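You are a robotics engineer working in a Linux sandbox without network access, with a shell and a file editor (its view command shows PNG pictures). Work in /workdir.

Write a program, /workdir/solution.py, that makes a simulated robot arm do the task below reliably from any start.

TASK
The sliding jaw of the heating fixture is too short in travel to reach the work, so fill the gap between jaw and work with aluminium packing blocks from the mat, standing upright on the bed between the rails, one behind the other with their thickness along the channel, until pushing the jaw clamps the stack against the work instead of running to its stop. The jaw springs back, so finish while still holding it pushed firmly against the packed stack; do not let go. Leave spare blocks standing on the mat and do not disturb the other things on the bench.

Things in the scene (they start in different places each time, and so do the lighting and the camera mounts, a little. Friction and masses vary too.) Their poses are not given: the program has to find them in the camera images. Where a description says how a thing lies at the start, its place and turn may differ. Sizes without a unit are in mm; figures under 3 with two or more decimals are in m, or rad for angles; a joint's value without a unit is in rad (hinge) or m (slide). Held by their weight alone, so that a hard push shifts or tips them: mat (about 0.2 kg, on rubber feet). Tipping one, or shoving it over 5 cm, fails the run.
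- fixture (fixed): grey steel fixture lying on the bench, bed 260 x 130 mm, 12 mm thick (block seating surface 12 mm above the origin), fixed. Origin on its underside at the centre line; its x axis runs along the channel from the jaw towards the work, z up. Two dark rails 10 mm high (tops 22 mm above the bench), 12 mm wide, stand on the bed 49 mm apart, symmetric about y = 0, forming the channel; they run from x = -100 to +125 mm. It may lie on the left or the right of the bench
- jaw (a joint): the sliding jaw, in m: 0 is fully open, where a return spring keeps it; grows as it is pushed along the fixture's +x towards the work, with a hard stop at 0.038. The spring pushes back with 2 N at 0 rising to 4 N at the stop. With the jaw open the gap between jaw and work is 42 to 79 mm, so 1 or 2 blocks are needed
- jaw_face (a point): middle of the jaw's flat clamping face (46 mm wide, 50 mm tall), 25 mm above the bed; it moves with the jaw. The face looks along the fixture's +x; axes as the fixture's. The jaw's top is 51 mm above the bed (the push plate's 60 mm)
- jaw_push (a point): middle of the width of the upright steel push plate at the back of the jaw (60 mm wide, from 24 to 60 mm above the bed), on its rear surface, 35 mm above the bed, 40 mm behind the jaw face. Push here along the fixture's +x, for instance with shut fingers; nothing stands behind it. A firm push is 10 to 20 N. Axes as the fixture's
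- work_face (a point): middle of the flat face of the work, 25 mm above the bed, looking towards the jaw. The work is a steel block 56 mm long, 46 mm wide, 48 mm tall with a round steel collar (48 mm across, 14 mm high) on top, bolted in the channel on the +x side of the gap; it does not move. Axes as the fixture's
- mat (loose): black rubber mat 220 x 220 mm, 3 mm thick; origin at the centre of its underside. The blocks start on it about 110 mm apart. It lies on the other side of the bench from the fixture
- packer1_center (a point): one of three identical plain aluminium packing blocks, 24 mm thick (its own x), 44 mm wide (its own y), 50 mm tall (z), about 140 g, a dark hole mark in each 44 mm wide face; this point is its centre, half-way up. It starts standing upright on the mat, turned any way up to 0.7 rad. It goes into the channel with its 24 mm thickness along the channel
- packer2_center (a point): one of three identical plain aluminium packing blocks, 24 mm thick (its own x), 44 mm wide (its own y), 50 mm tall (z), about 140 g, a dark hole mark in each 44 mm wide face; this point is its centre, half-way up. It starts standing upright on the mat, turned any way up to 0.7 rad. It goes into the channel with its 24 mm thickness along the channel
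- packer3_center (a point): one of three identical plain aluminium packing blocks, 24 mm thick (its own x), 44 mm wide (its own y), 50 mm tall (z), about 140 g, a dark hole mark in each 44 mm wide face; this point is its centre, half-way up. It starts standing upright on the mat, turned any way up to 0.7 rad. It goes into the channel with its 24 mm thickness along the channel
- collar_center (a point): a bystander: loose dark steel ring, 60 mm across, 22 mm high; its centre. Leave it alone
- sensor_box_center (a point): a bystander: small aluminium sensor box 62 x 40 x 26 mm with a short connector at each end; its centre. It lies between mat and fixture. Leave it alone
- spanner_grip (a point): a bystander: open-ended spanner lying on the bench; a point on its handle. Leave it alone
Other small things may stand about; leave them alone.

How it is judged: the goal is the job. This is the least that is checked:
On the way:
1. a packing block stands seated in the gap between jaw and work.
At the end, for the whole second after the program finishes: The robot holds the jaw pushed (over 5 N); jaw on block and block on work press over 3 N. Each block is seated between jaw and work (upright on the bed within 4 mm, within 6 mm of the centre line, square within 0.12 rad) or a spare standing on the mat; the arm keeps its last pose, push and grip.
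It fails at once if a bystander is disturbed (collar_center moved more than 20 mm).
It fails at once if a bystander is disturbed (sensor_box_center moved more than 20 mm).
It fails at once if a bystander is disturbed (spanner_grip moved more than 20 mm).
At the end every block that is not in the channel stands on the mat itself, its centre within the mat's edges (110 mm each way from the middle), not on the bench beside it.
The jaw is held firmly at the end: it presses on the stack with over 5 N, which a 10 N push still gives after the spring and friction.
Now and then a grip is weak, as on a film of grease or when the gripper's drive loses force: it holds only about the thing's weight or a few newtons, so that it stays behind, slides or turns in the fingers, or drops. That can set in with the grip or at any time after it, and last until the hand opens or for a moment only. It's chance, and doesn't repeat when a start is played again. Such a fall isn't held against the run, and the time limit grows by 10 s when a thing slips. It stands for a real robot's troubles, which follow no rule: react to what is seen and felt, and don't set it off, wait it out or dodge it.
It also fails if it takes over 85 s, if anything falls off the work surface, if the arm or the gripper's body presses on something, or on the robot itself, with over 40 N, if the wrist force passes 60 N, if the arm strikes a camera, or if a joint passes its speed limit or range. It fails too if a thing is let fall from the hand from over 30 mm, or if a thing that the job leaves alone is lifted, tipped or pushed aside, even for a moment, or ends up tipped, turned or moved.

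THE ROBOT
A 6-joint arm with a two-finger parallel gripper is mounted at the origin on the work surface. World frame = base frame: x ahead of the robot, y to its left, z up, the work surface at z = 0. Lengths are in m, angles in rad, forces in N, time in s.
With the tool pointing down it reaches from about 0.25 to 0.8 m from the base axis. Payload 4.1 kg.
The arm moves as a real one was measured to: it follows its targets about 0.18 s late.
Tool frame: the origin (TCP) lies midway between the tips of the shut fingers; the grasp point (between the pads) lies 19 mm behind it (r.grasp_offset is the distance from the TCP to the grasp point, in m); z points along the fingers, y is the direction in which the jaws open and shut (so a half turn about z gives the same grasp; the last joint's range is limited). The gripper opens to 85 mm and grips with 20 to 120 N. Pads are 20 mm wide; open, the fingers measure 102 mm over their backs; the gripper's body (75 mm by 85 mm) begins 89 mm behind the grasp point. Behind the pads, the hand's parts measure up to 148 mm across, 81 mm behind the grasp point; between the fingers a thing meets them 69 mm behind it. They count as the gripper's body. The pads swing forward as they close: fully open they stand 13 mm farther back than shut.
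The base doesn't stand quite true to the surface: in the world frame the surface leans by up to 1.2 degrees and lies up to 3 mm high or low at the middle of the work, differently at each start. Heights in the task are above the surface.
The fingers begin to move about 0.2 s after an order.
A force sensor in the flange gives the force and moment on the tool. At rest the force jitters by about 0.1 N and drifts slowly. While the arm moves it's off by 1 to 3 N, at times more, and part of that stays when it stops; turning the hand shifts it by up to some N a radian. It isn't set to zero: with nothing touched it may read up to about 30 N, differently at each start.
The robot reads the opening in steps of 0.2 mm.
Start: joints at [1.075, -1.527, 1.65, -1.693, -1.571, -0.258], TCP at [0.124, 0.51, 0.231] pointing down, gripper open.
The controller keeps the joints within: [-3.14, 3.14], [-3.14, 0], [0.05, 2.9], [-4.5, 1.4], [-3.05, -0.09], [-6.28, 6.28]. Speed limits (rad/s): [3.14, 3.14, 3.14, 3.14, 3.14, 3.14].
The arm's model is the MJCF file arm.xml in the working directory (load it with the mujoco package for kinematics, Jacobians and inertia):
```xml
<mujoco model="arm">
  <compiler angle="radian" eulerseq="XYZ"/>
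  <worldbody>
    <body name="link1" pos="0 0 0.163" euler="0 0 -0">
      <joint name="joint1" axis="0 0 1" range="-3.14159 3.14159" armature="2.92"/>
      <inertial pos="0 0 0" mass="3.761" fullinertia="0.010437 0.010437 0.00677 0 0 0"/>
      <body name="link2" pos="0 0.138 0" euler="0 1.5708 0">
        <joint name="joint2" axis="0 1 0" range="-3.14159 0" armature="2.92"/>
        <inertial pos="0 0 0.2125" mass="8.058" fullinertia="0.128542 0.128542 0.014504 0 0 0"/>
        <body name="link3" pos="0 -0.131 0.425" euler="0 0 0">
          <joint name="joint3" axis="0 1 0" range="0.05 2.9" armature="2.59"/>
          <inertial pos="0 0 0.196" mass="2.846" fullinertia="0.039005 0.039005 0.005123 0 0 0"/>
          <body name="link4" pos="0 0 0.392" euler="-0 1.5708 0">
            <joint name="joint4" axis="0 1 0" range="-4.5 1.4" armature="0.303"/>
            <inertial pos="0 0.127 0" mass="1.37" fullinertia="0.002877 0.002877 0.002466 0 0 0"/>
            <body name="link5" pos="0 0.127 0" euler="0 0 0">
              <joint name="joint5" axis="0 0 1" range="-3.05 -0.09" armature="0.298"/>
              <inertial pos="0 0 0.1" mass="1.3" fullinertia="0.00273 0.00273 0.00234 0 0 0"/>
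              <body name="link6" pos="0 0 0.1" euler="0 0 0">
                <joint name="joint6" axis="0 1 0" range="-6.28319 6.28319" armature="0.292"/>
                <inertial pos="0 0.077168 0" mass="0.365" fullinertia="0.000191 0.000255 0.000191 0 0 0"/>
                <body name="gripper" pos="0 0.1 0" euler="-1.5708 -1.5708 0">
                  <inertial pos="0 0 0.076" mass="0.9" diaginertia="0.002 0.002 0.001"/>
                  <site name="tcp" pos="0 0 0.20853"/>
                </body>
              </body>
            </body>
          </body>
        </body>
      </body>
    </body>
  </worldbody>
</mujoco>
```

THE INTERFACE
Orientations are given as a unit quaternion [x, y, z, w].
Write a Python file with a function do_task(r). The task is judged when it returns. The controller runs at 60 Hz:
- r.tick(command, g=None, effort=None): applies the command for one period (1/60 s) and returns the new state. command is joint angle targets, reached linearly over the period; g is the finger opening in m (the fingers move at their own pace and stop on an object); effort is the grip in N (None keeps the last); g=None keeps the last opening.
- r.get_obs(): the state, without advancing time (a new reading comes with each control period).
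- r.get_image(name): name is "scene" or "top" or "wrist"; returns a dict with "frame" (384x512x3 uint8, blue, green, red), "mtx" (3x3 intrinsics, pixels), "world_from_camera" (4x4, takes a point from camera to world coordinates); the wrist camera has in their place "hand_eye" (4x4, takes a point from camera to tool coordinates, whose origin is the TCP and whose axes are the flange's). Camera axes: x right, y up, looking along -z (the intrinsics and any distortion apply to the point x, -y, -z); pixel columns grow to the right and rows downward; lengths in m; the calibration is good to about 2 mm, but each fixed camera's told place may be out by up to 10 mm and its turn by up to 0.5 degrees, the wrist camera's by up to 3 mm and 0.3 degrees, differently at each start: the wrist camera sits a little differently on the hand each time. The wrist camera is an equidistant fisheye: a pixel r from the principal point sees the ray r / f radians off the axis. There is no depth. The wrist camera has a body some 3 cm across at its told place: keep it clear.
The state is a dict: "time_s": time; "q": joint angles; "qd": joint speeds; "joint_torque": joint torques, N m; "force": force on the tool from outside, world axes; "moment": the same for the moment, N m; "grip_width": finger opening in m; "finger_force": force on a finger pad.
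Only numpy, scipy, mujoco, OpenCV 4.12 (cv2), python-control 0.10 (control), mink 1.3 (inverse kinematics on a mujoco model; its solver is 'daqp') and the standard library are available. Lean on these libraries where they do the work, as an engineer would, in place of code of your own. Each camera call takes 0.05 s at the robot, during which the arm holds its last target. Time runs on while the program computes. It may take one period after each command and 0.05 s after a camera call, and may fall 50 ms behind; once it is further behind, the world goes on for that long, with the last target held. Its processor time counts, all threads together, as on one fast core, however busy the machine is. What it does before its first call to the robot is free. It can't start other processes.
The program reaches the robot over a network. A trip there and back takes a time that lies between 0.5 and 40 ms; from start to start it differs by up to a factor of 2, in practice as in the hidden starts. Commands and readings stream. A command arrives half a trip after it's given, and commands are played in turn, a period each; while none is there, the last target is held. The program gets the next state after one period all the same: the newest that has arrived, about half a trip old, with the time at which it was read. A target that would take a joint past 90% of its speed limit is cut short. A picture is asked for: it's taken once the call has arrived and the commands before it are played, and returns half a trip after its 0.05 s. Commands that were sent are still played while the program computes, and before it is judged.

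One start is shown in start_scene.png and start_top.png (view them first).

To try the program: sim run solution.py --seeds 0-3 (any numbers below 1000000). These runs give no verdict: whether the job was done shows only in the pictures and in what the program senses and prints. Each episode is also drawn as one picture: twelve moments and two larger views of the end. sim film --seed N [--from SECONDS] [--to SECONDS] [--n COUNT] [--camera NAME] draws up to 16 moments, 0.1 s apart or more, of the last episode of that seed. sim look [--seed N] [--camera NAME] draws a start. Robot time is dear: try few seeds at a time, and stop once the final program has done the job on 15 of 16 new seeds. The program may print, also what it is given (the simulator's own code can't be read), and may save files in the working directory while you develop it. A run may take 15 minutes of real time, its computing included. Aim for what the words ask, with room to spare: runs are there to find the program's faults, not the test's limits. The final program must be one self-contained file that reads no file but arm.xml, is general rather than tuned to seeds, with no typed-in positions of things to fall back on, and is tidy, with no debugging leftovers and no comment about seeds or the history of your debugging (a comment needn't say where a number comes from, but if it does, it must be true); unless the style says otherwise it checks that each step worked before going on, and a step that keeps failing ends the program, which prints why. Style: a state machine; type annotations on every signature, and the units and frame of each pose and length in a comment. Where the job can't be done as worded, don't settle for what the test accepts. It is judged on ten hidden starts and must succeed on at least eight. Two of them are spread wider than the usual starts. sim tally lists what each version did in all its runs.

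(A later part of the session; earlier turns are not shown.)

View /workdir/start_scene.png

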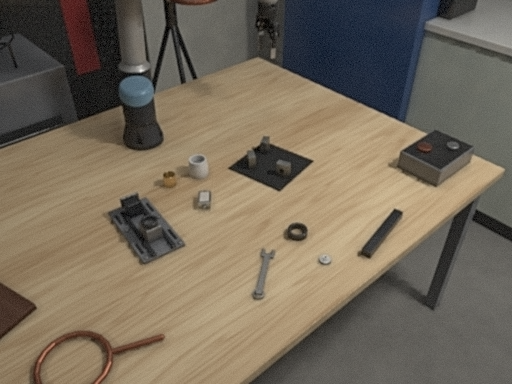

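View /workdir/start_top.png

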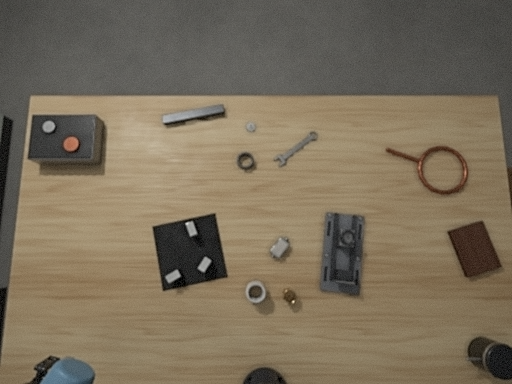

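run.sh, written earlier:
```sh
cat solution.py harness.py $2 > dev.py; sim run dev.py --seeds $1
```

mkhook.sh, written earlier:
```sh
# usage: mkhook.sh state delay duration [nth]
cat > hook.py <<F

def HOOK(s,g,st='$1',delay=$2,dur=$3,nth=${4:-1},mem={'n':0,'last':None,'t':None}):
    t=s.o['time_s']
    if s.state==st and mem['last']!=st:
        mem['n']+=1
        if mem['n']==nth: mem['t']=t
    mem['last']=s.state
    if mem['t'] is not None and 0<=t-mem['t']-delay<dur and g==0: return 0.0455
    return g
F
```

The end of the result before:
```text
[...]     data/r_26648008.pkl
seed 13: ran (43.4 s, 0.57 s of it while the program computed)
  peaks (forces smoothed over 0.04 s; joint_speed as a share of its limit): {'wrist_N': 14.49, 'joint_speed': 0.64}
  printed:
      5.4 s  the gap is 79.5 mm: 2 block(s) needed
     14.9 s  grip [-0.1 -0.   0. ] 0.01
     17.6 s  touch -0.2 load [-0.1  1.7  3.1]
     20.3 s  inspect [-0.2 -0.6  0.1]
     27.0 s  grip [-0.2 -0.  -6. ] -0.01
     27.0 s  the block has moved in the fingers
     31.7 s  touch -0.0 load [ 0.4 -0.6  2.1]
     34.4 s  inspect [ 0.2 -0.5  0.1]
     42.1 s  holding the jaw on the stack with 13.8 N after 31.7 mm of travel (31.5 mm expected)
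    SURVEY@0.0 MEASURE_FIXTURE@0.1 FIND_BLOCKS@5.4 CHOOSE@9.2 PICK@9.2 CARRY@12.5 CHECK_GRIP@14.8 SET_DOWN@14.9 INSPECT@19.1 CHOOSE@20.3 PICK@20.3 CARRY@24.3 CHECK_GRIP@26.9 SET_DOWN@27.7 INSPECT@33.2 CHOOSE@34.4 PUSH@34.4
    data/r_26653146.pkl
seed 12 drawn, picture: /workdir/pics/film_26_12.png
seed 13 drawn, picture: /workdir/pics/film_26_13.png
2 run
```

```bash
cd /workdir; sh mkhook.sh CARRY 1.6 0.15; sh run.sh 15,18 hook.py; sh mkhook.sh CARRY 1.7 0.15 2; sh run.sh 12,16 hook.py
```

```text
seed 15: ran (77.43 s, 1.68 s of it while the program computed)
  peaks (forces smoothed over 0.04 s; joint_speed as a share of its limit): {'wrist_N': 17.61, 'joint_speed': 0.66}
  printed:
      6.7 s  the gap is 78.0 mm: 2 block(s) needed
     15.2 s  the block slipped from the fingers
     18.4 s  found [(2, array([0.358, 0.23 , 0.03 ]), array([0.01, 0.01, 1.  ])), (2, array([0.339, 0.343, 0.031]), array([0.01, 0.01, 1.  ])), (1, array([ 0.644, -0.148,  0.032]), array([-0.  ,  1.  , -0.01]))]
     28.5 s  touch 1.8 load [-1.3 -1.7  4.2]
     31.3 s  inspect [0.1 0.1 7.5]
     42.2 s  touch -2.2 load [-0.9 -0.6  2.2]
     45.4 s  inspect [ 0.5  1.1 -0.1]
     50.9 s  grip [-1.2 -0.  -3. ] -0.01
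     53.7 s  touch -0.9 load [ 0.6 -0.3  2.1]
     56.4 s  inspect [-0.2 -0.5 -0. ]
     62.8 s  grip [-0. -0. -3.] 0.00
     65.5 s  touch 0.0 load [0.  0.  2.8]
     68.2 s  inspect [ 0.4 -0.5  0.1]
     76.0 s  holding the jaw on the stack with 14.1 N after 30.5 mm of travel (30.0 mm expected)
    SURVEY@0.0 MEASURE_FIXTURE@0.1 FIND_BLOCKS@6.7 CHOOSE@9.8 PICK@9.8 CARRY@13.1 SEARCH@15.2 CHOOSE@18.4 PICK@18.4 CARRY@23.4 SET_DOWN@26.3 INSPECT@30.0 CHOOSE@31.3 PICK@31.3 CARRY@36.9 SET_DOWN@39.4 INSPECT@43.7 CHOOSE@45.4 PICK@45.4 CARRY@48.3 CHECK_GRIP@50.8 SET_DOWN@50.9 INSPECT@55.2 CHOOSE@56.4 PICK@56.4 CARRY@60.3 CHECK_GRIP@62.7 SET_DOWN@62.8 INSPECT@67.0 CHOOSE@68.2 PUSH@68.2
    data/r_26739311.pkl
seed 18: ran (69.41 s, 1.65 s of it while the program computed)
  peaks (forces smoothed over 0.04 s; joint_speed as a share of its limit): {'wrist_N': 13.76, 'joint_speed': 0.64}
  printed:
      5.5 s  the gap is 47.5 mm: 1 block(s) needed
     14.9 s  the block slipped from the fingers
     19.0 s  found [(2, array([ 0.481, -0.193,  0.03 ]), array([ 0.02, -0.  ,  1.  ])), (2, array([ 0.565, -0.18 ,  0.031]), array([0.01, 0.01, 1.  ])), (1, array([0.52 , 0.306, 0.043]), array([ 0.02,  0.97, -0.25]))]
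     30.1 s  touch 1.4 load [-2.3  0.6  4.5]
     33.2 s  inspect [-0.4  0.1  0.9]
     43.2 s  touch 0.6 load [-0.8  1.3  3.7]
     46.4 s  inspect [-0.  -2.3  0.3]
     52.8 s  grip [-1. -0. -0.] 0.00
     55.6 s  touch -0.9 load [-0.4  0.2  3. ]
     59.3 s  inspect [-0.3 -0.6 -0. ]
     68.0 s  holding the jaw on the stack with 14.1 N after 23.9 mm of travel (23.5 mm expected)
    SURVEY@0.0 MEASURE_FIXTURE@0.1 FIND_BLOCKS@5.5 CHOOSE@9.6 PICK@9.6 CARRY@12.8 SEARCH@14.9 CHOOSE@19.0 PICK@19.0 CARRY@25.2 SET_DOWN@27.8 INSPECT@31.5 CHOOSE@33.2 PICK@33.2 CARRY@38.2 SET_DOWN@40.9 INSPECT@44.7 CHOOSE@46.4 PICK@46.4 CARRY@50.4 CHECK_GRIP@52.7 SET_DOWN@52.8 INSPECT@57.0 CHOOSE@59.3 PUSH@59.3
    data/r_26729389.pkl
seed 15 drawn, picture: /workdir/pics/film_28_15.png
seed 18 drawn, picture: /workdir/pics/film_28_18.png
2 run
seed 12: ran (75.52 s, 1.81 s of it while the program computed)
  peaks (forces smoothed over 0.04 s; joint_speed as a share of its limit): {'wrist_N': 15.97, 'joint_speed': 0.63}
  printed:
      5.6 s  the gap is 74.5 mm: 2 block(s) needed
     14.9 s  grip [ 0.9 -0.  -0.5] -0.03
     17.7 s  touch -0.3 load [-0.3  0.2  2.2]
     20.3 s  inspect [ 0.5 -0.7  0.3]
     26.4 s  the block slipped from the fingers
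     29.5 s  found [(2, array([ 0.647, -0.163,  0.033]), array([ 0.  , -0.02,  1.  ])), (2, array([0.608, 0.297, 0.037]), array([ 0.02, -0.01,  1.  ])), (1, array([0.575, 0.299, 0.034]), array([0.02, 1.  , 0.  ]))]
     39.5 s  touch 2.6 load [-0.6  1.6  4.1]
     42.2 s  inspect [-0.1  0.3 -6.2]
     51.6 s  touch 1.7 load [-0.  -0.5  1.6]
     55.7 s  inspect [-0.3 -0.4  0.3]
     61.0 s  grip [ 0.1 -0.   0.7] -0.01
     63.8 s  touch -0.8 load [0.4 0.5 3.2]
     66.4 s  inspect [ 0.1 -0.7  0.2]
     74.1 s  holding the jaw on the stack with 14.1 N after 26.9 mm of travel (26.5 mm expected)
    SURVEY@0.0 MEASURE_FIXTURE@0.1 FIND_BLOCKS@5.6 CHOOSE@9.3 PICK@9.3 CARRY@12.5 CHECK_GRIP@14.8 SET_DOWN@14.9 INSPECT@19.1 CHOOSE@20.3 PICK@20.3 CARRY@24.2 SEARCH@26.4 CHOOSE@29.5 PICK@29.5 CARRY@34.7 SET_DOWN@37.3 INSPECT@40.9 CHOOSE@42.2 PICK@42.2 CARRY@47.0 SET_DOWN@49.3 INSPECT@53.0 CHOOSE@55.7 PICK@55.7 CARRY@58.6 CHECK_GRIP@60.9 SET_DOWN@61.0 INSPECT@65.2 CHOOSE@66.4 PUSH@66.4
    data/r_26821582.pkl
seed 16: ran (78.04 s, 1.81 s of it while the program computed)
  peaks (forces smoothed over 0.04 s; joint_speed as a share of its limit): {'wrist_N': 15.46, 'joint_speed': 0.65}
  printed:
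      5.8 s  the gap is 72.8 mm: 2 block(s) needed
     15.1 s  grip [-0.2  0.  -0.8] -0.01
     18.1 s  touch -1.7 load [0.  0.3 2.3]
     20.8 s  inspect [-1.1  0.4  0.2]
     26.8 s  the block slipped from the fingers
     30.0 s  found [(2, array([ 0.454, -0.179,  0.035]), array([0.01, 0.  , 1.  ])), (2, array([0.558, 0.175, 0.041]), array([-0.  ,  0.01,  1.  ])), (1, array([0.527, 0.184, 0.046]), array([-0.  ,  1.  ,  0.01]))]
     39.3 s  touch 9.9 load [-1.4 -0.3  2.5]
     40.6 s  touch 9.6 load [-0.7  0.1  5.1]
     43.7 s  inspect [-0.9  0.2  6.9]
     55.2 s  touch 1.4 load [-0.3  1.3  3.4]
     58.7 s  inspect [-0.3 -1.8  0.1]
     63.7 s  grip [-0.5 -0.   0.2] 0.01
     66.5 s  touch -1.3 load [0.4 0.6 2.5]
     69.3 s  inspect [-0.2 -0.5  0.3]
     76.7 s  holding the jaw on the stack with 13.9 N after 24.7 mm of travel (24.8 mm expected)
    SURVEY@0.0 MEASURE_FIXTURE@0.1 FIND_BLOCKS@5.8 CHOOSE@8.6 PICK@8.6 CARRY@12.7 CHECK_GRIP@15.0 SET_DOWN@15.1 INSPECT@19.5 CHOOSE@20.8 PICK@20.8 CARRY@24.6 SEARCH@26.8 CHOOSE@30.0 PICK@30.0 CARRY@35.2 SET_DOWN@37.6 INSPECT@42.1 CHOOSE@43.7 PICK@43.7 CARRY@50.2 SET_DOWN@52.9 INSPECT@56.7 CHOOSE@58.7 PICK@58.7 CARRY@61.6 CHECK_GRIP@63.6 SET_DOWN@63.7 INSPECT@68.0 CHOOSE@69.3 PUSH@69.3
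    data/r_26828783.pkl
seed 12 drawn, picture: /workdir/pics/film_30_12.png
seed 16 drawn, picture: /workdir/pics/film_30_16.png
2 run
```

View /workdir/pics/film_30_16.png

```bash
cd /workdir; sed -n '/^class State/,$p' solution.py
```

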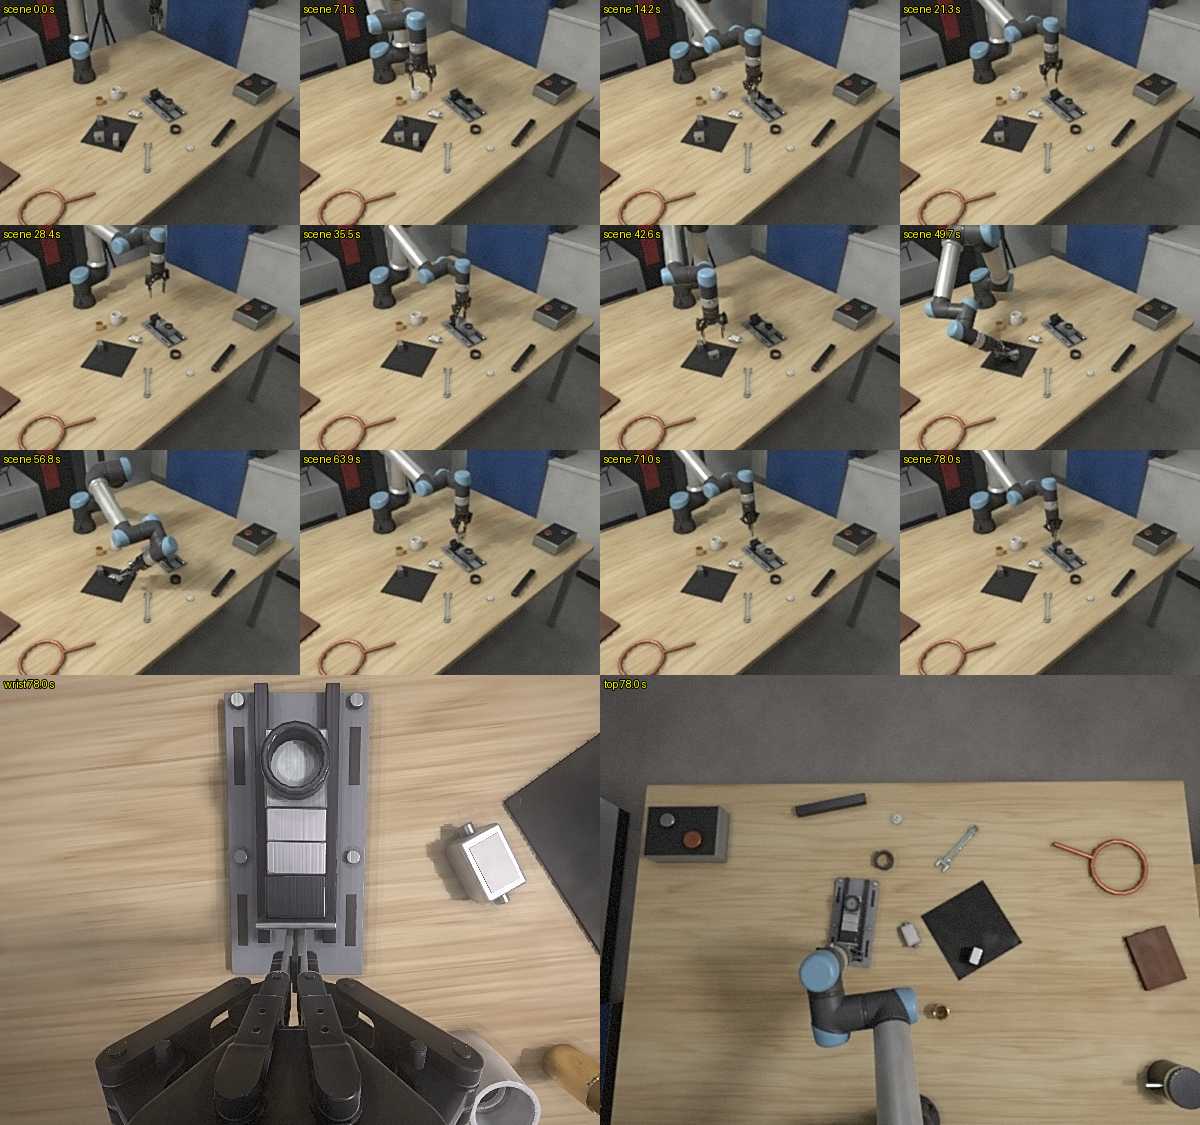

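```text
class State(Enum):
    SURVEY = auto()
    MEASURE_FIXTURE = auto()
    FIND_BLOCKS = auto()
    CHOOSE = auto()
    PICK = auto()
    CARRY = auto()
    CHECK_GRIP = auto()
    SET_DOWN = auto()
    INSPECT = auto()
    SEARCH = auto()
    PUSH = auto()
    DONE = auto()


class Job:
    """The state machine: each state is the method of the same name and returns the next."""

    def __init__(self, robot: Any) -> None:
        self.hand_eye = np.eye(4)  # wrist camera pose in the tool frame, as told
        self.mount = np.eye(4)  # true wrist camera pose in the told one
        self.fixture = self.mat = np.eye(4)
        self.jaw_x = self.work_x = 0.0  # m, fixture frame: open jaw face and work face
        self.needed = 0
        self.clutter = KDTree(np.empty((0, 2)))  # m, world x, y of the other things' cells
        self.blocks: list[Array] = []  # poses of the known blocks, not counting a held one
        self.holds = holds()
        self.hold = self.holds[0]  # how the chosen block is, or is to be, held
        self.pick_at = self.release_at = np.eye(4)  # tool poses for the chosen block
        self.for_channel = False  # whether it is bound for the channel, not the mat
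        self.grip_as_planned = False  # whether it was seen to sit in the fingers as planned
        self.width = 0.0  # m, finger opening read on gripping it
        self.last_seen = np.zeros(3)  # m, world frame: where to search for it
        self.setbacks = 0
        self.arm = Arm(robot)

    def run(self) -> None:
        state = State.SURVEY
        while state is not State.DONE:
            state = getattr(self, state.name.lower())()

    def report(self, message: str) -> None:
        print(f"{self.arm.state['time_s']:5.1f} s  {message}")

    def setback(self, reason: str, then: State) -> State:
        """Count a step that went wrong and go on with `then`, unless too many have."""
        self.setbacks += 1
        if self.setbacks > MAX_SETBACKS:
            raise Failure(f"too many steps went wrong, the last because {reason}")
        self.report(reason)
        return then

    # ------------------------------------------------------------ what is where

    @property
    def gap(self) -> Array:
        """Pose on the bench under the middle of the open gap, with the fixture's axes."""
        return self.fixture @ pose(((self.jaw_x + self.work_x) / 2, 0, 0))

    def is_seated(self, block: Array) -> bool:
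        """Whether a block stands square on the bed between jaw and work."""
        local = relative(self.fixture, block)
        x, y, z = local[:3, 3]
        return bool(abs(local[2, 2]) > np.cos(0.1) and abs(local[0, 0]) > np.cos(0.15)
                    and self.jaw_x < x < self.work_x and abs(y) < 0.0045
                    and abs(z - BED_TOP - BLOCK[2] / 2) < 0.005)

    def is_spare(self, block: Array) -> bool:
        """Whether a block stands upright on the mat."""
        local = relative(self.mat, block)
        return bool(abs(local[2, 2]) > np.cos(0.15) and np.abs(local[:2, 3]).max() < 0.104
                    and abs(local[2, 3] - MAT_TOP - BLOCK[2] / 2) < 0.008)

    def bench_at(self, point: Array) -> Array:
        """Pose, level with the bench and on it, below a world point (m)."""
        nearest = min(self.fixture, self.mat, key=lambda frame: distance(frame, pose(point)))
        return nearest @ pose((*apply(np.linalg.inv(nearest), point)[:2], 0))

    def free_place(self) -> Array | None:
        """Pose on the bed under the next block in the channel, or None if it has no room."""
        centres = sorted(relative(self.fixture, b)[0, 3] for b in self.blocks if self.is_seated(b))
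        starts = [self.jaw_x] + [x + BLOCK[0] / 2 for x in centres]
        ends = [x - BLOCK[0] / 2 for x in centres] + [self.work_x]
        start, end = max(zip(starts, ends), key=lambda span: span[1] - span[0])
        to_come = max(1, self.needed - len(centres))
        play = min(STACK_PLAY, (end - start - to_come * BLOCK[0]) / (to_come + 1))
        if play < 0.0015:
            return None
        return self.fixture @ pose((end - play - BLOCK[0] / 2, 0, BED_TOP))

    def clearance(self, points: Array, clutter_height: float) -> float:
        """Least distance (m) from world points to the bench and the known things on it."""
        def box(frame: Array, low: Sequence[float], high: Sequence[float]) -> float:
            local = apply(np.linalg.inv(frame), points)
            return float(np.maximum(low - local, local - high).max(1).min())

        length, width, side = BED_LENGTH / 2, BED_WIDTH / 2, MAT_SIDE / 2
        parts = [((-length, -width, -1), (length, width, BED_TOP)),
                 ((RAIL_X[0], RAIL_Y[0], 0), (RAIL_X[1], RAIL_Y[1], RAIL_TOP)),
                 ((RAIL_X[0], -RAIL_Y[1], 0), (RAIL_X[1], -RAIL_Y[0], RAIL_TOP)),
                 ((self.jaw_x - JAW_LENGTH, -0.023, 0), (self.jaw_x, 0.023, JAW_TOP)),
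                 ((self.jaw_x - PLATE_BEHIND, -0.03, 0), (self.jaw_x - JAW_LENGTH, 0.03, PLATE_TOP)),
                 ((self.work_x, -0.023, 0), (self.work_x + WORK_LENGTH, 0.023, WORK_TOP)),
                 ((self.work_x + 0.009, -0.02, 0), (self.work_x + 0.047, 0.02, COLLAR_TOP))]
        gaps = [box(self.fixture, *part) for part in parts]
        gaps.append(box(self.mat, (-side, -side, -1), (side, side, MAT_TOP)))
        gaps.append(box(self.bench_at(points[0]), (-1, -1, -1), (1, 1, 0)))
        gaps += [box(block, -BLOCK / 2, BLOCK / 2) for block in self.blocks]
        low = points[points[:, 2] < clutter_height, :2]
        if len(low):
            gaps.append(self.clutter.query(low)[0].min() - 0.008)
        return min(gaps)

    # ------------------------------------------------------------ looking

    def viewpoint(self, frame: Array, x: float, y: float, height: float, yaw: float = 0.0) -> Array:
        """Tool pose that puts the wrist camera at (x, y, height), m in `frame`, turned by yaw."""
        return frame @ tool_down((x, y, height), yaw) @ pose(-self.hand_eye[:3, 3])

    def view_from(self, tool: Array) -> View:
        """Rise clear of the things if need be, go to a tool pose and take a picture."""
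        self.arm.opening = FULL_OPEN
        self.arm.move(*self.raised(self.arm.target), tool)
        return self.arm.look()

    def raised(self, tool: Array) -> list[Array]:
        """The pose at carrying height straight above a tool pose; none if it is there already."""
        bench = self.bench_at(tool[:3, 3])
        rise = CARRY_HEIGHT - relative(bench, tool)[2, 3]
        return [shifted(tool, rise * bench[:3, 2])] if rise > 0.005 else []

    def facing_out(self, frame: Array, turns: int = 4) -> Array:
        """The frame turned about its z, in equal parts of a full turn, to point away from the base."""
        options = [frame @ pose(rotvec=(0, 0, 2 * np.pi * i / turns)) for i in range(turns)]
        return max(options, key=lambda option: option[:2, 0] @ option[:2, 3])

    def guess_blocks(self, views: Sequence[View], floor: Array, half: float, axes: Sequence[int],
                     heights: Sequence[float]) -> list[Array]:
        """Rough poses of what look like blocks within `half` (m) of a floor pose, likeliest first.

        They may have any of `axes` upward and their undersides at any of `heights` (m).
        """
        guesses = []
        for axis, height in product(axes, heights):
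            plane = floor @ pose((0, 0, height + BLOCK[axis]))
            faces = face_candidates(views, self.mount, plane, np.delete(BLOCK, axis), half, 4)
            guesses += [(score, block_under(face, axis)) for score, face in faces]
        return [guess for _, guess in sorted(guesses, key=lambda guess: -guess[0])]

    def add_blocks(self, views: Sequence[View], guesses: Sequence[Array], may_lean: bool) -> None:
        """Add the guesses that the views confirm as further blocks, the best confirmed first."""
        rated = []
        for guess in guesses:
            fit = fit_block(views, self.mount, guess, resting=True)
            if fit.support > 0.8 and fit.weakest > 0.2:
                rated.append((fit.support + 0.12, fit.frame))  # resting flat is the likelier
            if may_lean and 0.35 < fit.support < 0.95:
                fit = fit_block(views, self.mount, guess, resting=False)
                if fit.support > 0.85 and fit.weakest > 0.55:
                    rated.append((fit.support, fit.frame))
        core = np.array(list(product((-0.3, 0, 0.3), repeat=3))) * BLOCK
        for _, block in sorted(rated, key=lambda entry: -entry[0]):
            points = apply(block, core)
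            on_clutter = np.mean(self.clutter.query(points[:, :2])[0] < 0.005) > 0.6
            if len(self.blocks) < BLOCK_COUNT and not on_clutter and self.clearance(points, -1) > 0:
                self.blocks.append(block)

    def recheck_blocks(self, views: Sequence[View]) -> None:
        """Forget the known blocks that should show in the views but are no longer in place."""
        kept = []
        for block in self.blocks:
            face, size = face_frame(block, upper_axis(block))
            corners = apply(face, np.array(list(product((-0.5, 0.5), (-0.5, 0.5), [0]))) * (*size, 0))
            showing = [view for view in views if view.sees(view.project(corners, self.mount)).all()]
            if len(showing) < 2 or distance(block, pose(views[0].camera[:3, 3])) > 0.42:
                kept.append(block)
            elif (fit := fit_block(showing, self.mount, block, resting=True)).support > 0.7:
                kept.append(fit.frame)
        self.blocks = kept

    # ------------------------------------------------------------ states

    def survey(self) -> State:
        """Find mat, fixture and clutter roughly with the top camera."""
        self.hand_eye = relative(self.arm.tool, self.arm.look().camera)
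        bench = BenchMap(self.arm.look("top"))
        mat_size, bed_size = (MAT_SIDE, MAT_SIDE), (BED_LENGTH, BED_WIDTH)
        self.mat = bench.find("mat", bench.dark, mat_size, np.pi / 4)
        others = bench.not_wood * ~bench.covered(self.mat, mat_size)
        self.fixture = bench.find("fixture", others, bed_size, np.pi / 2)
        taken = (others > 0.6) & ~bench.covered(self.fixture, bed_size)
        self.clutter = KDTree(bench.points[taken][:, :2])
        return State.MEASURE_FIXTURE

    def measure_fixture(self) -> State:
        """Measure the fixture and its gap; turning the hand between views shows the mount's error."""
        views = []
        for x, y, yaw in ((-0.02, 0.04, 1.1), (0.02, 0.0, 0.0), (-0.02, -0.04, -1.1)):
            views.append(self.view_from(self.viewpoint(self.fixture, x, y, VIEW_HEIGHT, yaw)))
        rough = fit_edges(views, bed_edges(), self.fixture, self.mount,
                          (0.02, 0.02, 0.008, 0.02, 0.02, 0.1, 0.0005), (28, 14, 7))
        fit = fit_edges(views, bed_edges() + slot_edges(), rough.frame, np.eye(4),
                        (0.005,) * 3 + (0.015,) * 3 + (0.0003,) + (0.002,) * 3 + (0.003,) * 3,
                        (6, 3, 2))
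        if fit.support < 0.6:
            self.fixture = pose((*rough.frame[:2, 3], 0), (0, 0, yaw_of(rough.frame)))
            return self.setback("the fixture's outline is unclear", State.MEASURE_FIXTURE)
        self.mount = fit.mount
        readings = []
        for frame in (fit.frame, fit.frame @ pose(rotvec=(0, 0, np.pi))):
            jaw_x, jaw_score = slide_along(views, jaw_edges(), frame, self.mount, (RAIL_X[0], 0))
            work_x, work_score = slide_along(views, work_edges(), frame, self.mount,
                                             jaw_x + np.array(GAP_RANGE))
            readings.append((min(jaw_score, work_score), jaw_x, work_x, frame))
        score, self.jaw_x, self.work_x, frame = max(readings, key=lambda reading: reading[0])
        if score < 0.06:
            return self.setback("jaw and work are unclear", State.MEASURE_FIXTURE)
        self.clutter = KDTree(self.clutter.data + (frame - self.fixture)[:2, 3])
        self.fixture = frame
        gap = self.work_x - self.jaw_x
        self.needed = 1 if gap < ONE_BLOCK_GAP else 2
        self.report(f"the gap is {gap * 1e3:.1f} mm: {self.needed} block(s) needed")
        return State.FIND_BLOCKS

    def find_blocks(self) -> State:
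        """Measure the mat and the blocks standing on it."""
        local = relative(self.fixture, self.mat)
        mat = self.facing_out(self.fixture @ pose((*local[:2, 3], 0), (0, 0, yaw_of(local))))
        side = np.sign(relative(mat, self.arm.target)[1, 3])
        views = [self.view_from(self.viewpoint(mat, 0, y, MAT_VIEW_HEIGHT))
                 for y in (0.055 * side, -0.055 * side)]
        edges = outline((0, 0, MAT_TOP), (MAT_SIDE, MAT_SIDE), SHADE, -1, step=0.008)
        fit = fit_edges(views, edges, mat, self.mount,
                        (0.02, 0.02, 0.004, 0.005, 0.005, 0.1, 0.0005), (24, 10, 4, 2))
        self.mat = fit.frame
        self.blocks = []
        self.add_blocks(views, self.guess_blocks(views, self.mat, 0.12, [2], [MAT_TOP]), False)
        if fit.support < 0.5 or len(self.blocks) != BLOCK_COUNT:
            return self.setback(f"{len(self.blocks)} blocks show on the mat", State.FIND_BLOCKS)
        return State.CHOOSE

    def choose(self) -> State:
        """Decide which block to move next and where to, or that the stack is complete."""
        seated = [b for b in self.blocks if self.is_seated(b)]
        spares = [b for b in self.blocks if self.is_spare(b)]
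        strays = [b for b in self.blocks if not self.is_seated(b) and not self.is_spare(b)]
        if strays:
            block = strays[0]
        elif len(seated) >= self.needed:
            return State.PUSH
        elif self.free_place() is None:
            if not seated:
                raise Failure("the gap has no room for the blocks")
            block = seated[0]
        else:
            block = min(spares, key=lambda b: distance(b, self.fixture) + 0.05 * abs(
                yaw_of(relative(self.fixture, self.facing_out(face_frame(b, 2)[0], 2)))))
        self.blocks = [b for b in self.blocks if b is not block]
        self.plan(block)
        return State.PICK

    def plan(self, block: Array) -> None:
        """Choose how to hold a block and where to put it: the channel if it can, else the mat."""
        options = []
        for hold in self.holds:
            tool = block @ np.linalg.inv(hold.block)
            if -tool[2, 2] > np.cos(MAX_SLANT):
                slant, heading = np.arccos(min(1.0, -tool[2, 2])), abs(to_vector(tool)[5])
                options.append((hold.cost + 0.3 * slant + 0.1 * heading, tool, hold))
        best = np.inf
        for cost, tool, hold in sorted(options, key=lambda option: option[0]):
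            if cost < best and (total := cost + self.awkwardness(tool, hold)) < best:
                best, self.pick_at, self.hold = total, tool, hold
        if np.isinf(best):
            raise Failure(f"the block at {block[:3, 3].round(3)} cannot be gripped")
        wanted = sum(map(self.is_seated, self.blocks)) < self.needed
        place = self.free_place() if wanted and self.hold.square else None
        self.for_channel, self.grip_as_planned = place is not None, False
        self.release_at = (self.release_on_mat() if place is None
                           else self.release_pose(self.facing_out(place, 2), 0.0))

    def awkwardness(self, tool: Array, hold: Hold) -> float:
        """Cost of gripping or letting go at a tool pose: infinite if it would hit or not reach."""
        hand = hand_points(hold.span + 2 * FINGER_PLAY)
        approach = [hand - (0, 0, back) for back in (0, APPROACH / 2, APPROACH)]
        swept = apply(tool, np.vstack([hand_points(hold.span)] + approach))
        room = self.clearance(swept, CLUTTER_HEIGHTS[0])
        if room < 0.0005 or abs(to_vector(tool)[5]) > 2.7:
            return np.inf
        joints = self.arm.inverse(tool, self.arm.joints)
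        if joints is None or not 0.5 < joints[2] < 2.6:
            return np.inf
        return 300 * max(0.0, 0.004 - room) + 0.6 * (self.clearance(swept, CLUTTER_HEIGHTS[1]) < 0)

    def release_pose(self, floor: Array, yaw: float) -> Array:
        """Tool pose that rests the held block on the origin of a floor pose, turned by yaw."""
        tool = floor @ tool_down((0, 0, 0), yaw) @ pose(rotvec=(0, self.hold.lean, 0))
        centre = apply(floor, np.array([0, 0, BLOCK[self.hold.rest_axis] / 2]))
        return shifted(tool, centre - (tool @ self.hold.block)[:3, 3])

    def release_on_mat(self) -> Array:
        """Tool pose that rests the held block on the emptiest part of the mat."""
        mat = self.facing_out(self.mat)
        spots = [mat @ pose((x, y, MAT_TOP)) for x, y in product(np.linspace(-0.06, 0.06, 5), repeat=2)]
        spots.sort(key=lambda spot: distance(spot, mat) / 4 - min(
            [0.11] + [distance(spot, block) for block in self.blocks]))
        options = []
        for (rank, spot), yaw in product(enumerate(spots[:4]), np.radians([-90, -45, 0, 45, 90])):
            tool = self.release_pose(spot, yaw)
            turn = abs(to_vector(tool)[5] - to_vector(self.pick_at)[5])
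            options.append((self.awkwardness(tool, self.hold) + 0.1 * (rank + turn), tool))
        cost, tool = min(options, key=lambda option: option[0])
        if np.isinf(cost):
            raise Failure("there is no room on the mat for the block")
        return tool

    def lost(self) -> bool:
        """Whether the block has left the fingers, or turned out of line between them."""
        return abs(self.arm.state["grip_width"] - self.width) > 0.004

    def pick(self) -> State:
        """Go down over the chosen block and grip it."""
        arm, hold = self.arm, self.hold
        self.last_seen = (self.pick_at @ hold.block)[:3, 3]
        near = self.pick_at @ pose((0, 0, -APPROACH))
        arm.opening = hold.span + 2 * FINGER_PLAY
        arm.move(*self.raised(arm.target), *self.raised(near), near)
        arm.tare()
        plain = hold.square and self.is_spare(self.pick_at @ hold.block)
        if not arm.feel(self.pick_at, 0.08 if plain else 0.025, BUMP_FORCE):
            arm.move(near)
            return self.setback("the fingers met something on the way down", State.SEARCH)
        self.width = arm.set_fingers(0.0)
        if abs(self.width - hold.span) > 0.003:
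            self.let_go()
            return self.setback(f"the fingers shut to {self.width * 1e3:.0f} mm", State.SEARCH)
        return State.CARRY

    def let_go(self) -> None:
        """Open the fingers a little and draw them back along the tool."""
        self.arm.set_fingers(max(self.arm.state["grip_width"], self.hold.span) + 2 * FINGER_PLAY)
        self.arm.move(self.arm.target @ pose((0, 0, -APPROACH)), speed=0.2)

    def carry(self) -> State:
        """Lift the block and take it to above its destination."""
        arm = self.arm

        def dropped() -> bool:
            if not self.lost():
                self.last_seen = (arm.tool @ self.hold.block)[:3, 3]
            return self.lost()

        path = self.raised(arm.target) + self.raised(self.release_at)
        if not self.for_channel:
            path.append(shifted(self.release_at, (0, 0, 0.04)))
        if not arm.move(*path, speed=0.5, watch=dropped):
            return self.setback("the block slipped from the fingers", State.SEARCH)
        return State.CHECK_GRIP if self.for_channel else State.SET_DOWN

    def check_grip(self) -> State:
        """See how the block sits in the fingers, and allow for any slide or turn."""
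        block = locate_in_hand(self.arm.look(), self.mount, self.arm.tool, self.hold.block)
        if block is None:
            self.report("the block does not show clearly in the fingers")
            return State.SET_DOWN
        change = relative(self.hold.block, block)
        self.report(f"grip {(change[:3, 3] * 1e3).round(1)} {change[0, 2]:.2f}")
        self.grip_as_planned = bool((np.abs(change[[0, 2, 0], [3, 3, 2]]) < (0.0025, 0.0045, 0.07)).all())
        if self.grip_as_planned:
            return State.SET_DOWN
        self.report("the block has moved in the fingers")
        self.hold = replace(self.hold, block=block)
        self.release_at = self.release_pose(self.facing_out(self.free_place(), 2), 0.0)
        if np.isinf(self.awkwardness(self.release_at, self.hold)):
            return self.take_back("it no longer fits the gap that way")
        self.arm.move(*self.raised(self.release_at))
        return State.SET_DOWN

    def take_back(self, reason: str) -> State:
        """Give up on the channel for this grip and head for the mat."""
        self.release_at = self.release_on_mat()
        self.for_channel = self.grip_as_planned = False
        return self.setback(reason, State.CARRY)

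    def set_down(self) -> State:
        """Lower the block until it touches, and let go."""
        arm, up = self.arm, self.fixture[:3, 2]
        self.last_seen = (self.release_at @ self.hold.block)[:3, 3]
        speed = 0.06 if self.grip_as_planned else 0.025
        height = np.inf  # m, of the touch above where it is expected
        for _ in range(4):
            arm.tare()
            arm.feel(shifted(self.release_at, -0.005 * up), speed, TOUCH_FORCE, 0.007, self.lost)
            if self.lost():
                return self.setback("the block slipped from the fingers", State.SEARCH)
            before, height = height, (arm.target - self.release_at)[:3, 3] @ up
            self.report(f"touch {height * 1e3:.1f} load {arm.load.round(1)}")
            if height < 0.004 or abs(height - before) < 0.002:
                break
            arm.move(shifted(arm.target, 0.004 * up))  # an early touch counts only if it repeats
            speed = 0.015
        else:
            raise Failure("the block finds no firm place to rest")
        if self.for_channel and height > 0.025:
            return self.take_back("the block does not enter the gap")
        self.let_go()
        return State.INSPECT

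    def inspect(self) -> State:
        """Check that the block rests where it was put."""
        expected = self.release_at @ self.hold.block
        floor = self.facing_out(self.bench_at(expected[:3, 3]))
        view = self.view_from(self.viewpoint(floor, 0, 0, VIEW_HEIGHT - 0.02))
        height = relative(floor, expected)[2, 3] - BLOCK[self.hold.rest_axis] / 2
        guesses = self.guess_blocks([view], floor, 0.02, [self.hold.rest_axis], [height])
        known = len(self.blocks)
        self.add_blocks([view], [expected] + guesses[:1], False)
        if len(self.blocks) == known or self.for_channel and not self.is_seated(self.blocks[-1]):
            del self.blocks[known:]
            return self.setback("the block is not where it was put", State.SEARCH)
        self.report(f"inspect {(relative(expected, self.blocks[-1])[:3, 3] * 1e3).round(1)}")
        return State.CHOOSE

    def search(self) -> State:
        """Look for the missing block around where it was last seen, and recheck its neighbours."""
        start, end = self.pick_at[:3, 3], self.release_at[:3, 3]
        outward = 0.15 * self.facing_out(self.bench_at(self.last_seen))[:3, 0]
        visited: list[Array] = []
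        for place in (self.last_seen, start, end, (start + end) / 2,
                      self.last_seen + outward, self.last_seen - outward):
            floor = self.facing_out(self.bench_at(place))
            in_reach = 0.33 < np.linalg.norm(place[:2]) < 0.8
            if visited and (not in_reach or min(distance(floor, v) for v in visited) < 0.1):
                continue
            visited.append(floor)
            views = [self.view_from(self.viewpoint(floor, x, y, SEARCH_HEIGHT))
                     for x, y in ((-0.015, 0.06), (0.025, 0.0), (-0.015, -0.06))]
            guesses = self.guess_blocks(views, floor, 0.2, range(3), [MAT_TOP / 2])
            if distance(floor, self.fixture) < 0.25:
                guesses += self.guess_blocks(views, self.gap, 0.09, range(3),
                                             [BED_TOP, RAIL_TOP, 0.04, JAW_TOP])[:16]
            self.recheck_blocks(views)
            self.add_blocks(views, guesses, True)
            self.report(f"found {[(upper_axis(b), b[:3, 3].round(3), b[2, :3].round(2)) for b in self.blocks]}")
            if len(self.blocks) == BLOCK_COUNT:
                return State.CHOOSE
        raise Failure("a block has gone missing")

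    def push(self) -> State:
        """Push the jaw against the stack with shut fingers and keep it there."""
        arm = self.arm
        along = self.fixture[:3, 0]
        tcp = (self.jaw_x - PLATE_BEHIND - FINGER_HALF_WIDTH, 0, PUSH_HEIGHT - 0.002)
        contact = self.fixture @ tool_down(tcp) @ pose(rotvec=(0, PUSH_LEAN, 0))
        behind = shifted(contact, -0.007 * along)
        arm.opening = 0.0
        arm.move(*self.raised(arm.target), *self.raised(behind))
        arm.tare()
        if not arm.feel(behind, 0.07, BUMP_FORCE):
            return self.setback("the fingers met something behind the jaw", State.PUSH)
        arm.tare()
        packed = sum(map(self.is_seated, self.blocks)) * BLOCK[0]
        expected = self.work_x - self.jaw_x - packed  # m, of jaw travel
        arm.feel(shifted(contact, (expected - 0.002) * along), 0.02, BUMP_FORCE)
        steady = 0
        for _ in range(round(8 / PERIOD)):
            error = arm.load + PUSH_FORCE * along
            free = -arm.load @ along < 0.45 * PUSH_FORCE  # only the spring resists so far
            velocity = PUSH_GAIN * error + free * 0.0008 * along
            arm.tick(shifted(arm.target, velocity * PERIOD))
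            steady = steady + 1 if abs(error @ along) < 1.5 else 0
            if steady > 0.5 / PERIOD:
                break
        else:
            raise Failure("the push on the jaw does not become steady")
        travel = (arm.tool[:3, 3] - contact[:3, 3]) @ along
        if travel < JAW_TRAVEL - 0.002 and abs(travel - expected) < 0.005:
            self.report(f"holding the jaw on the stack with {-arm.load @ along:.1f} N after "
                        f"{travel * 1e3:.1f} mm of travel ({expected * 1e3:.1f} mm expected)")
            return State.DONE
        arm.move(behind, speed=0.05)
        self.last_seen = self.gap[:3, 3]
        self.blocks = [block for block in self.blocks if not self.is_seated(block)]
        if travel >= JAW_TRAVEL - 0.002:
            self.needed = 2
        return self.setback(f"the jaw stopped after {travel * 1e3:.1f} mm, not "
                            f"{expected * 1e3:.1f} mm", State.SEARCH)


def do_task(r: Any) -> None:
    cv2.setNumThreads(1)
    try:
        Job(r).run()
    except Failure as failure:
        print(f"Gave up: {failure}")
```

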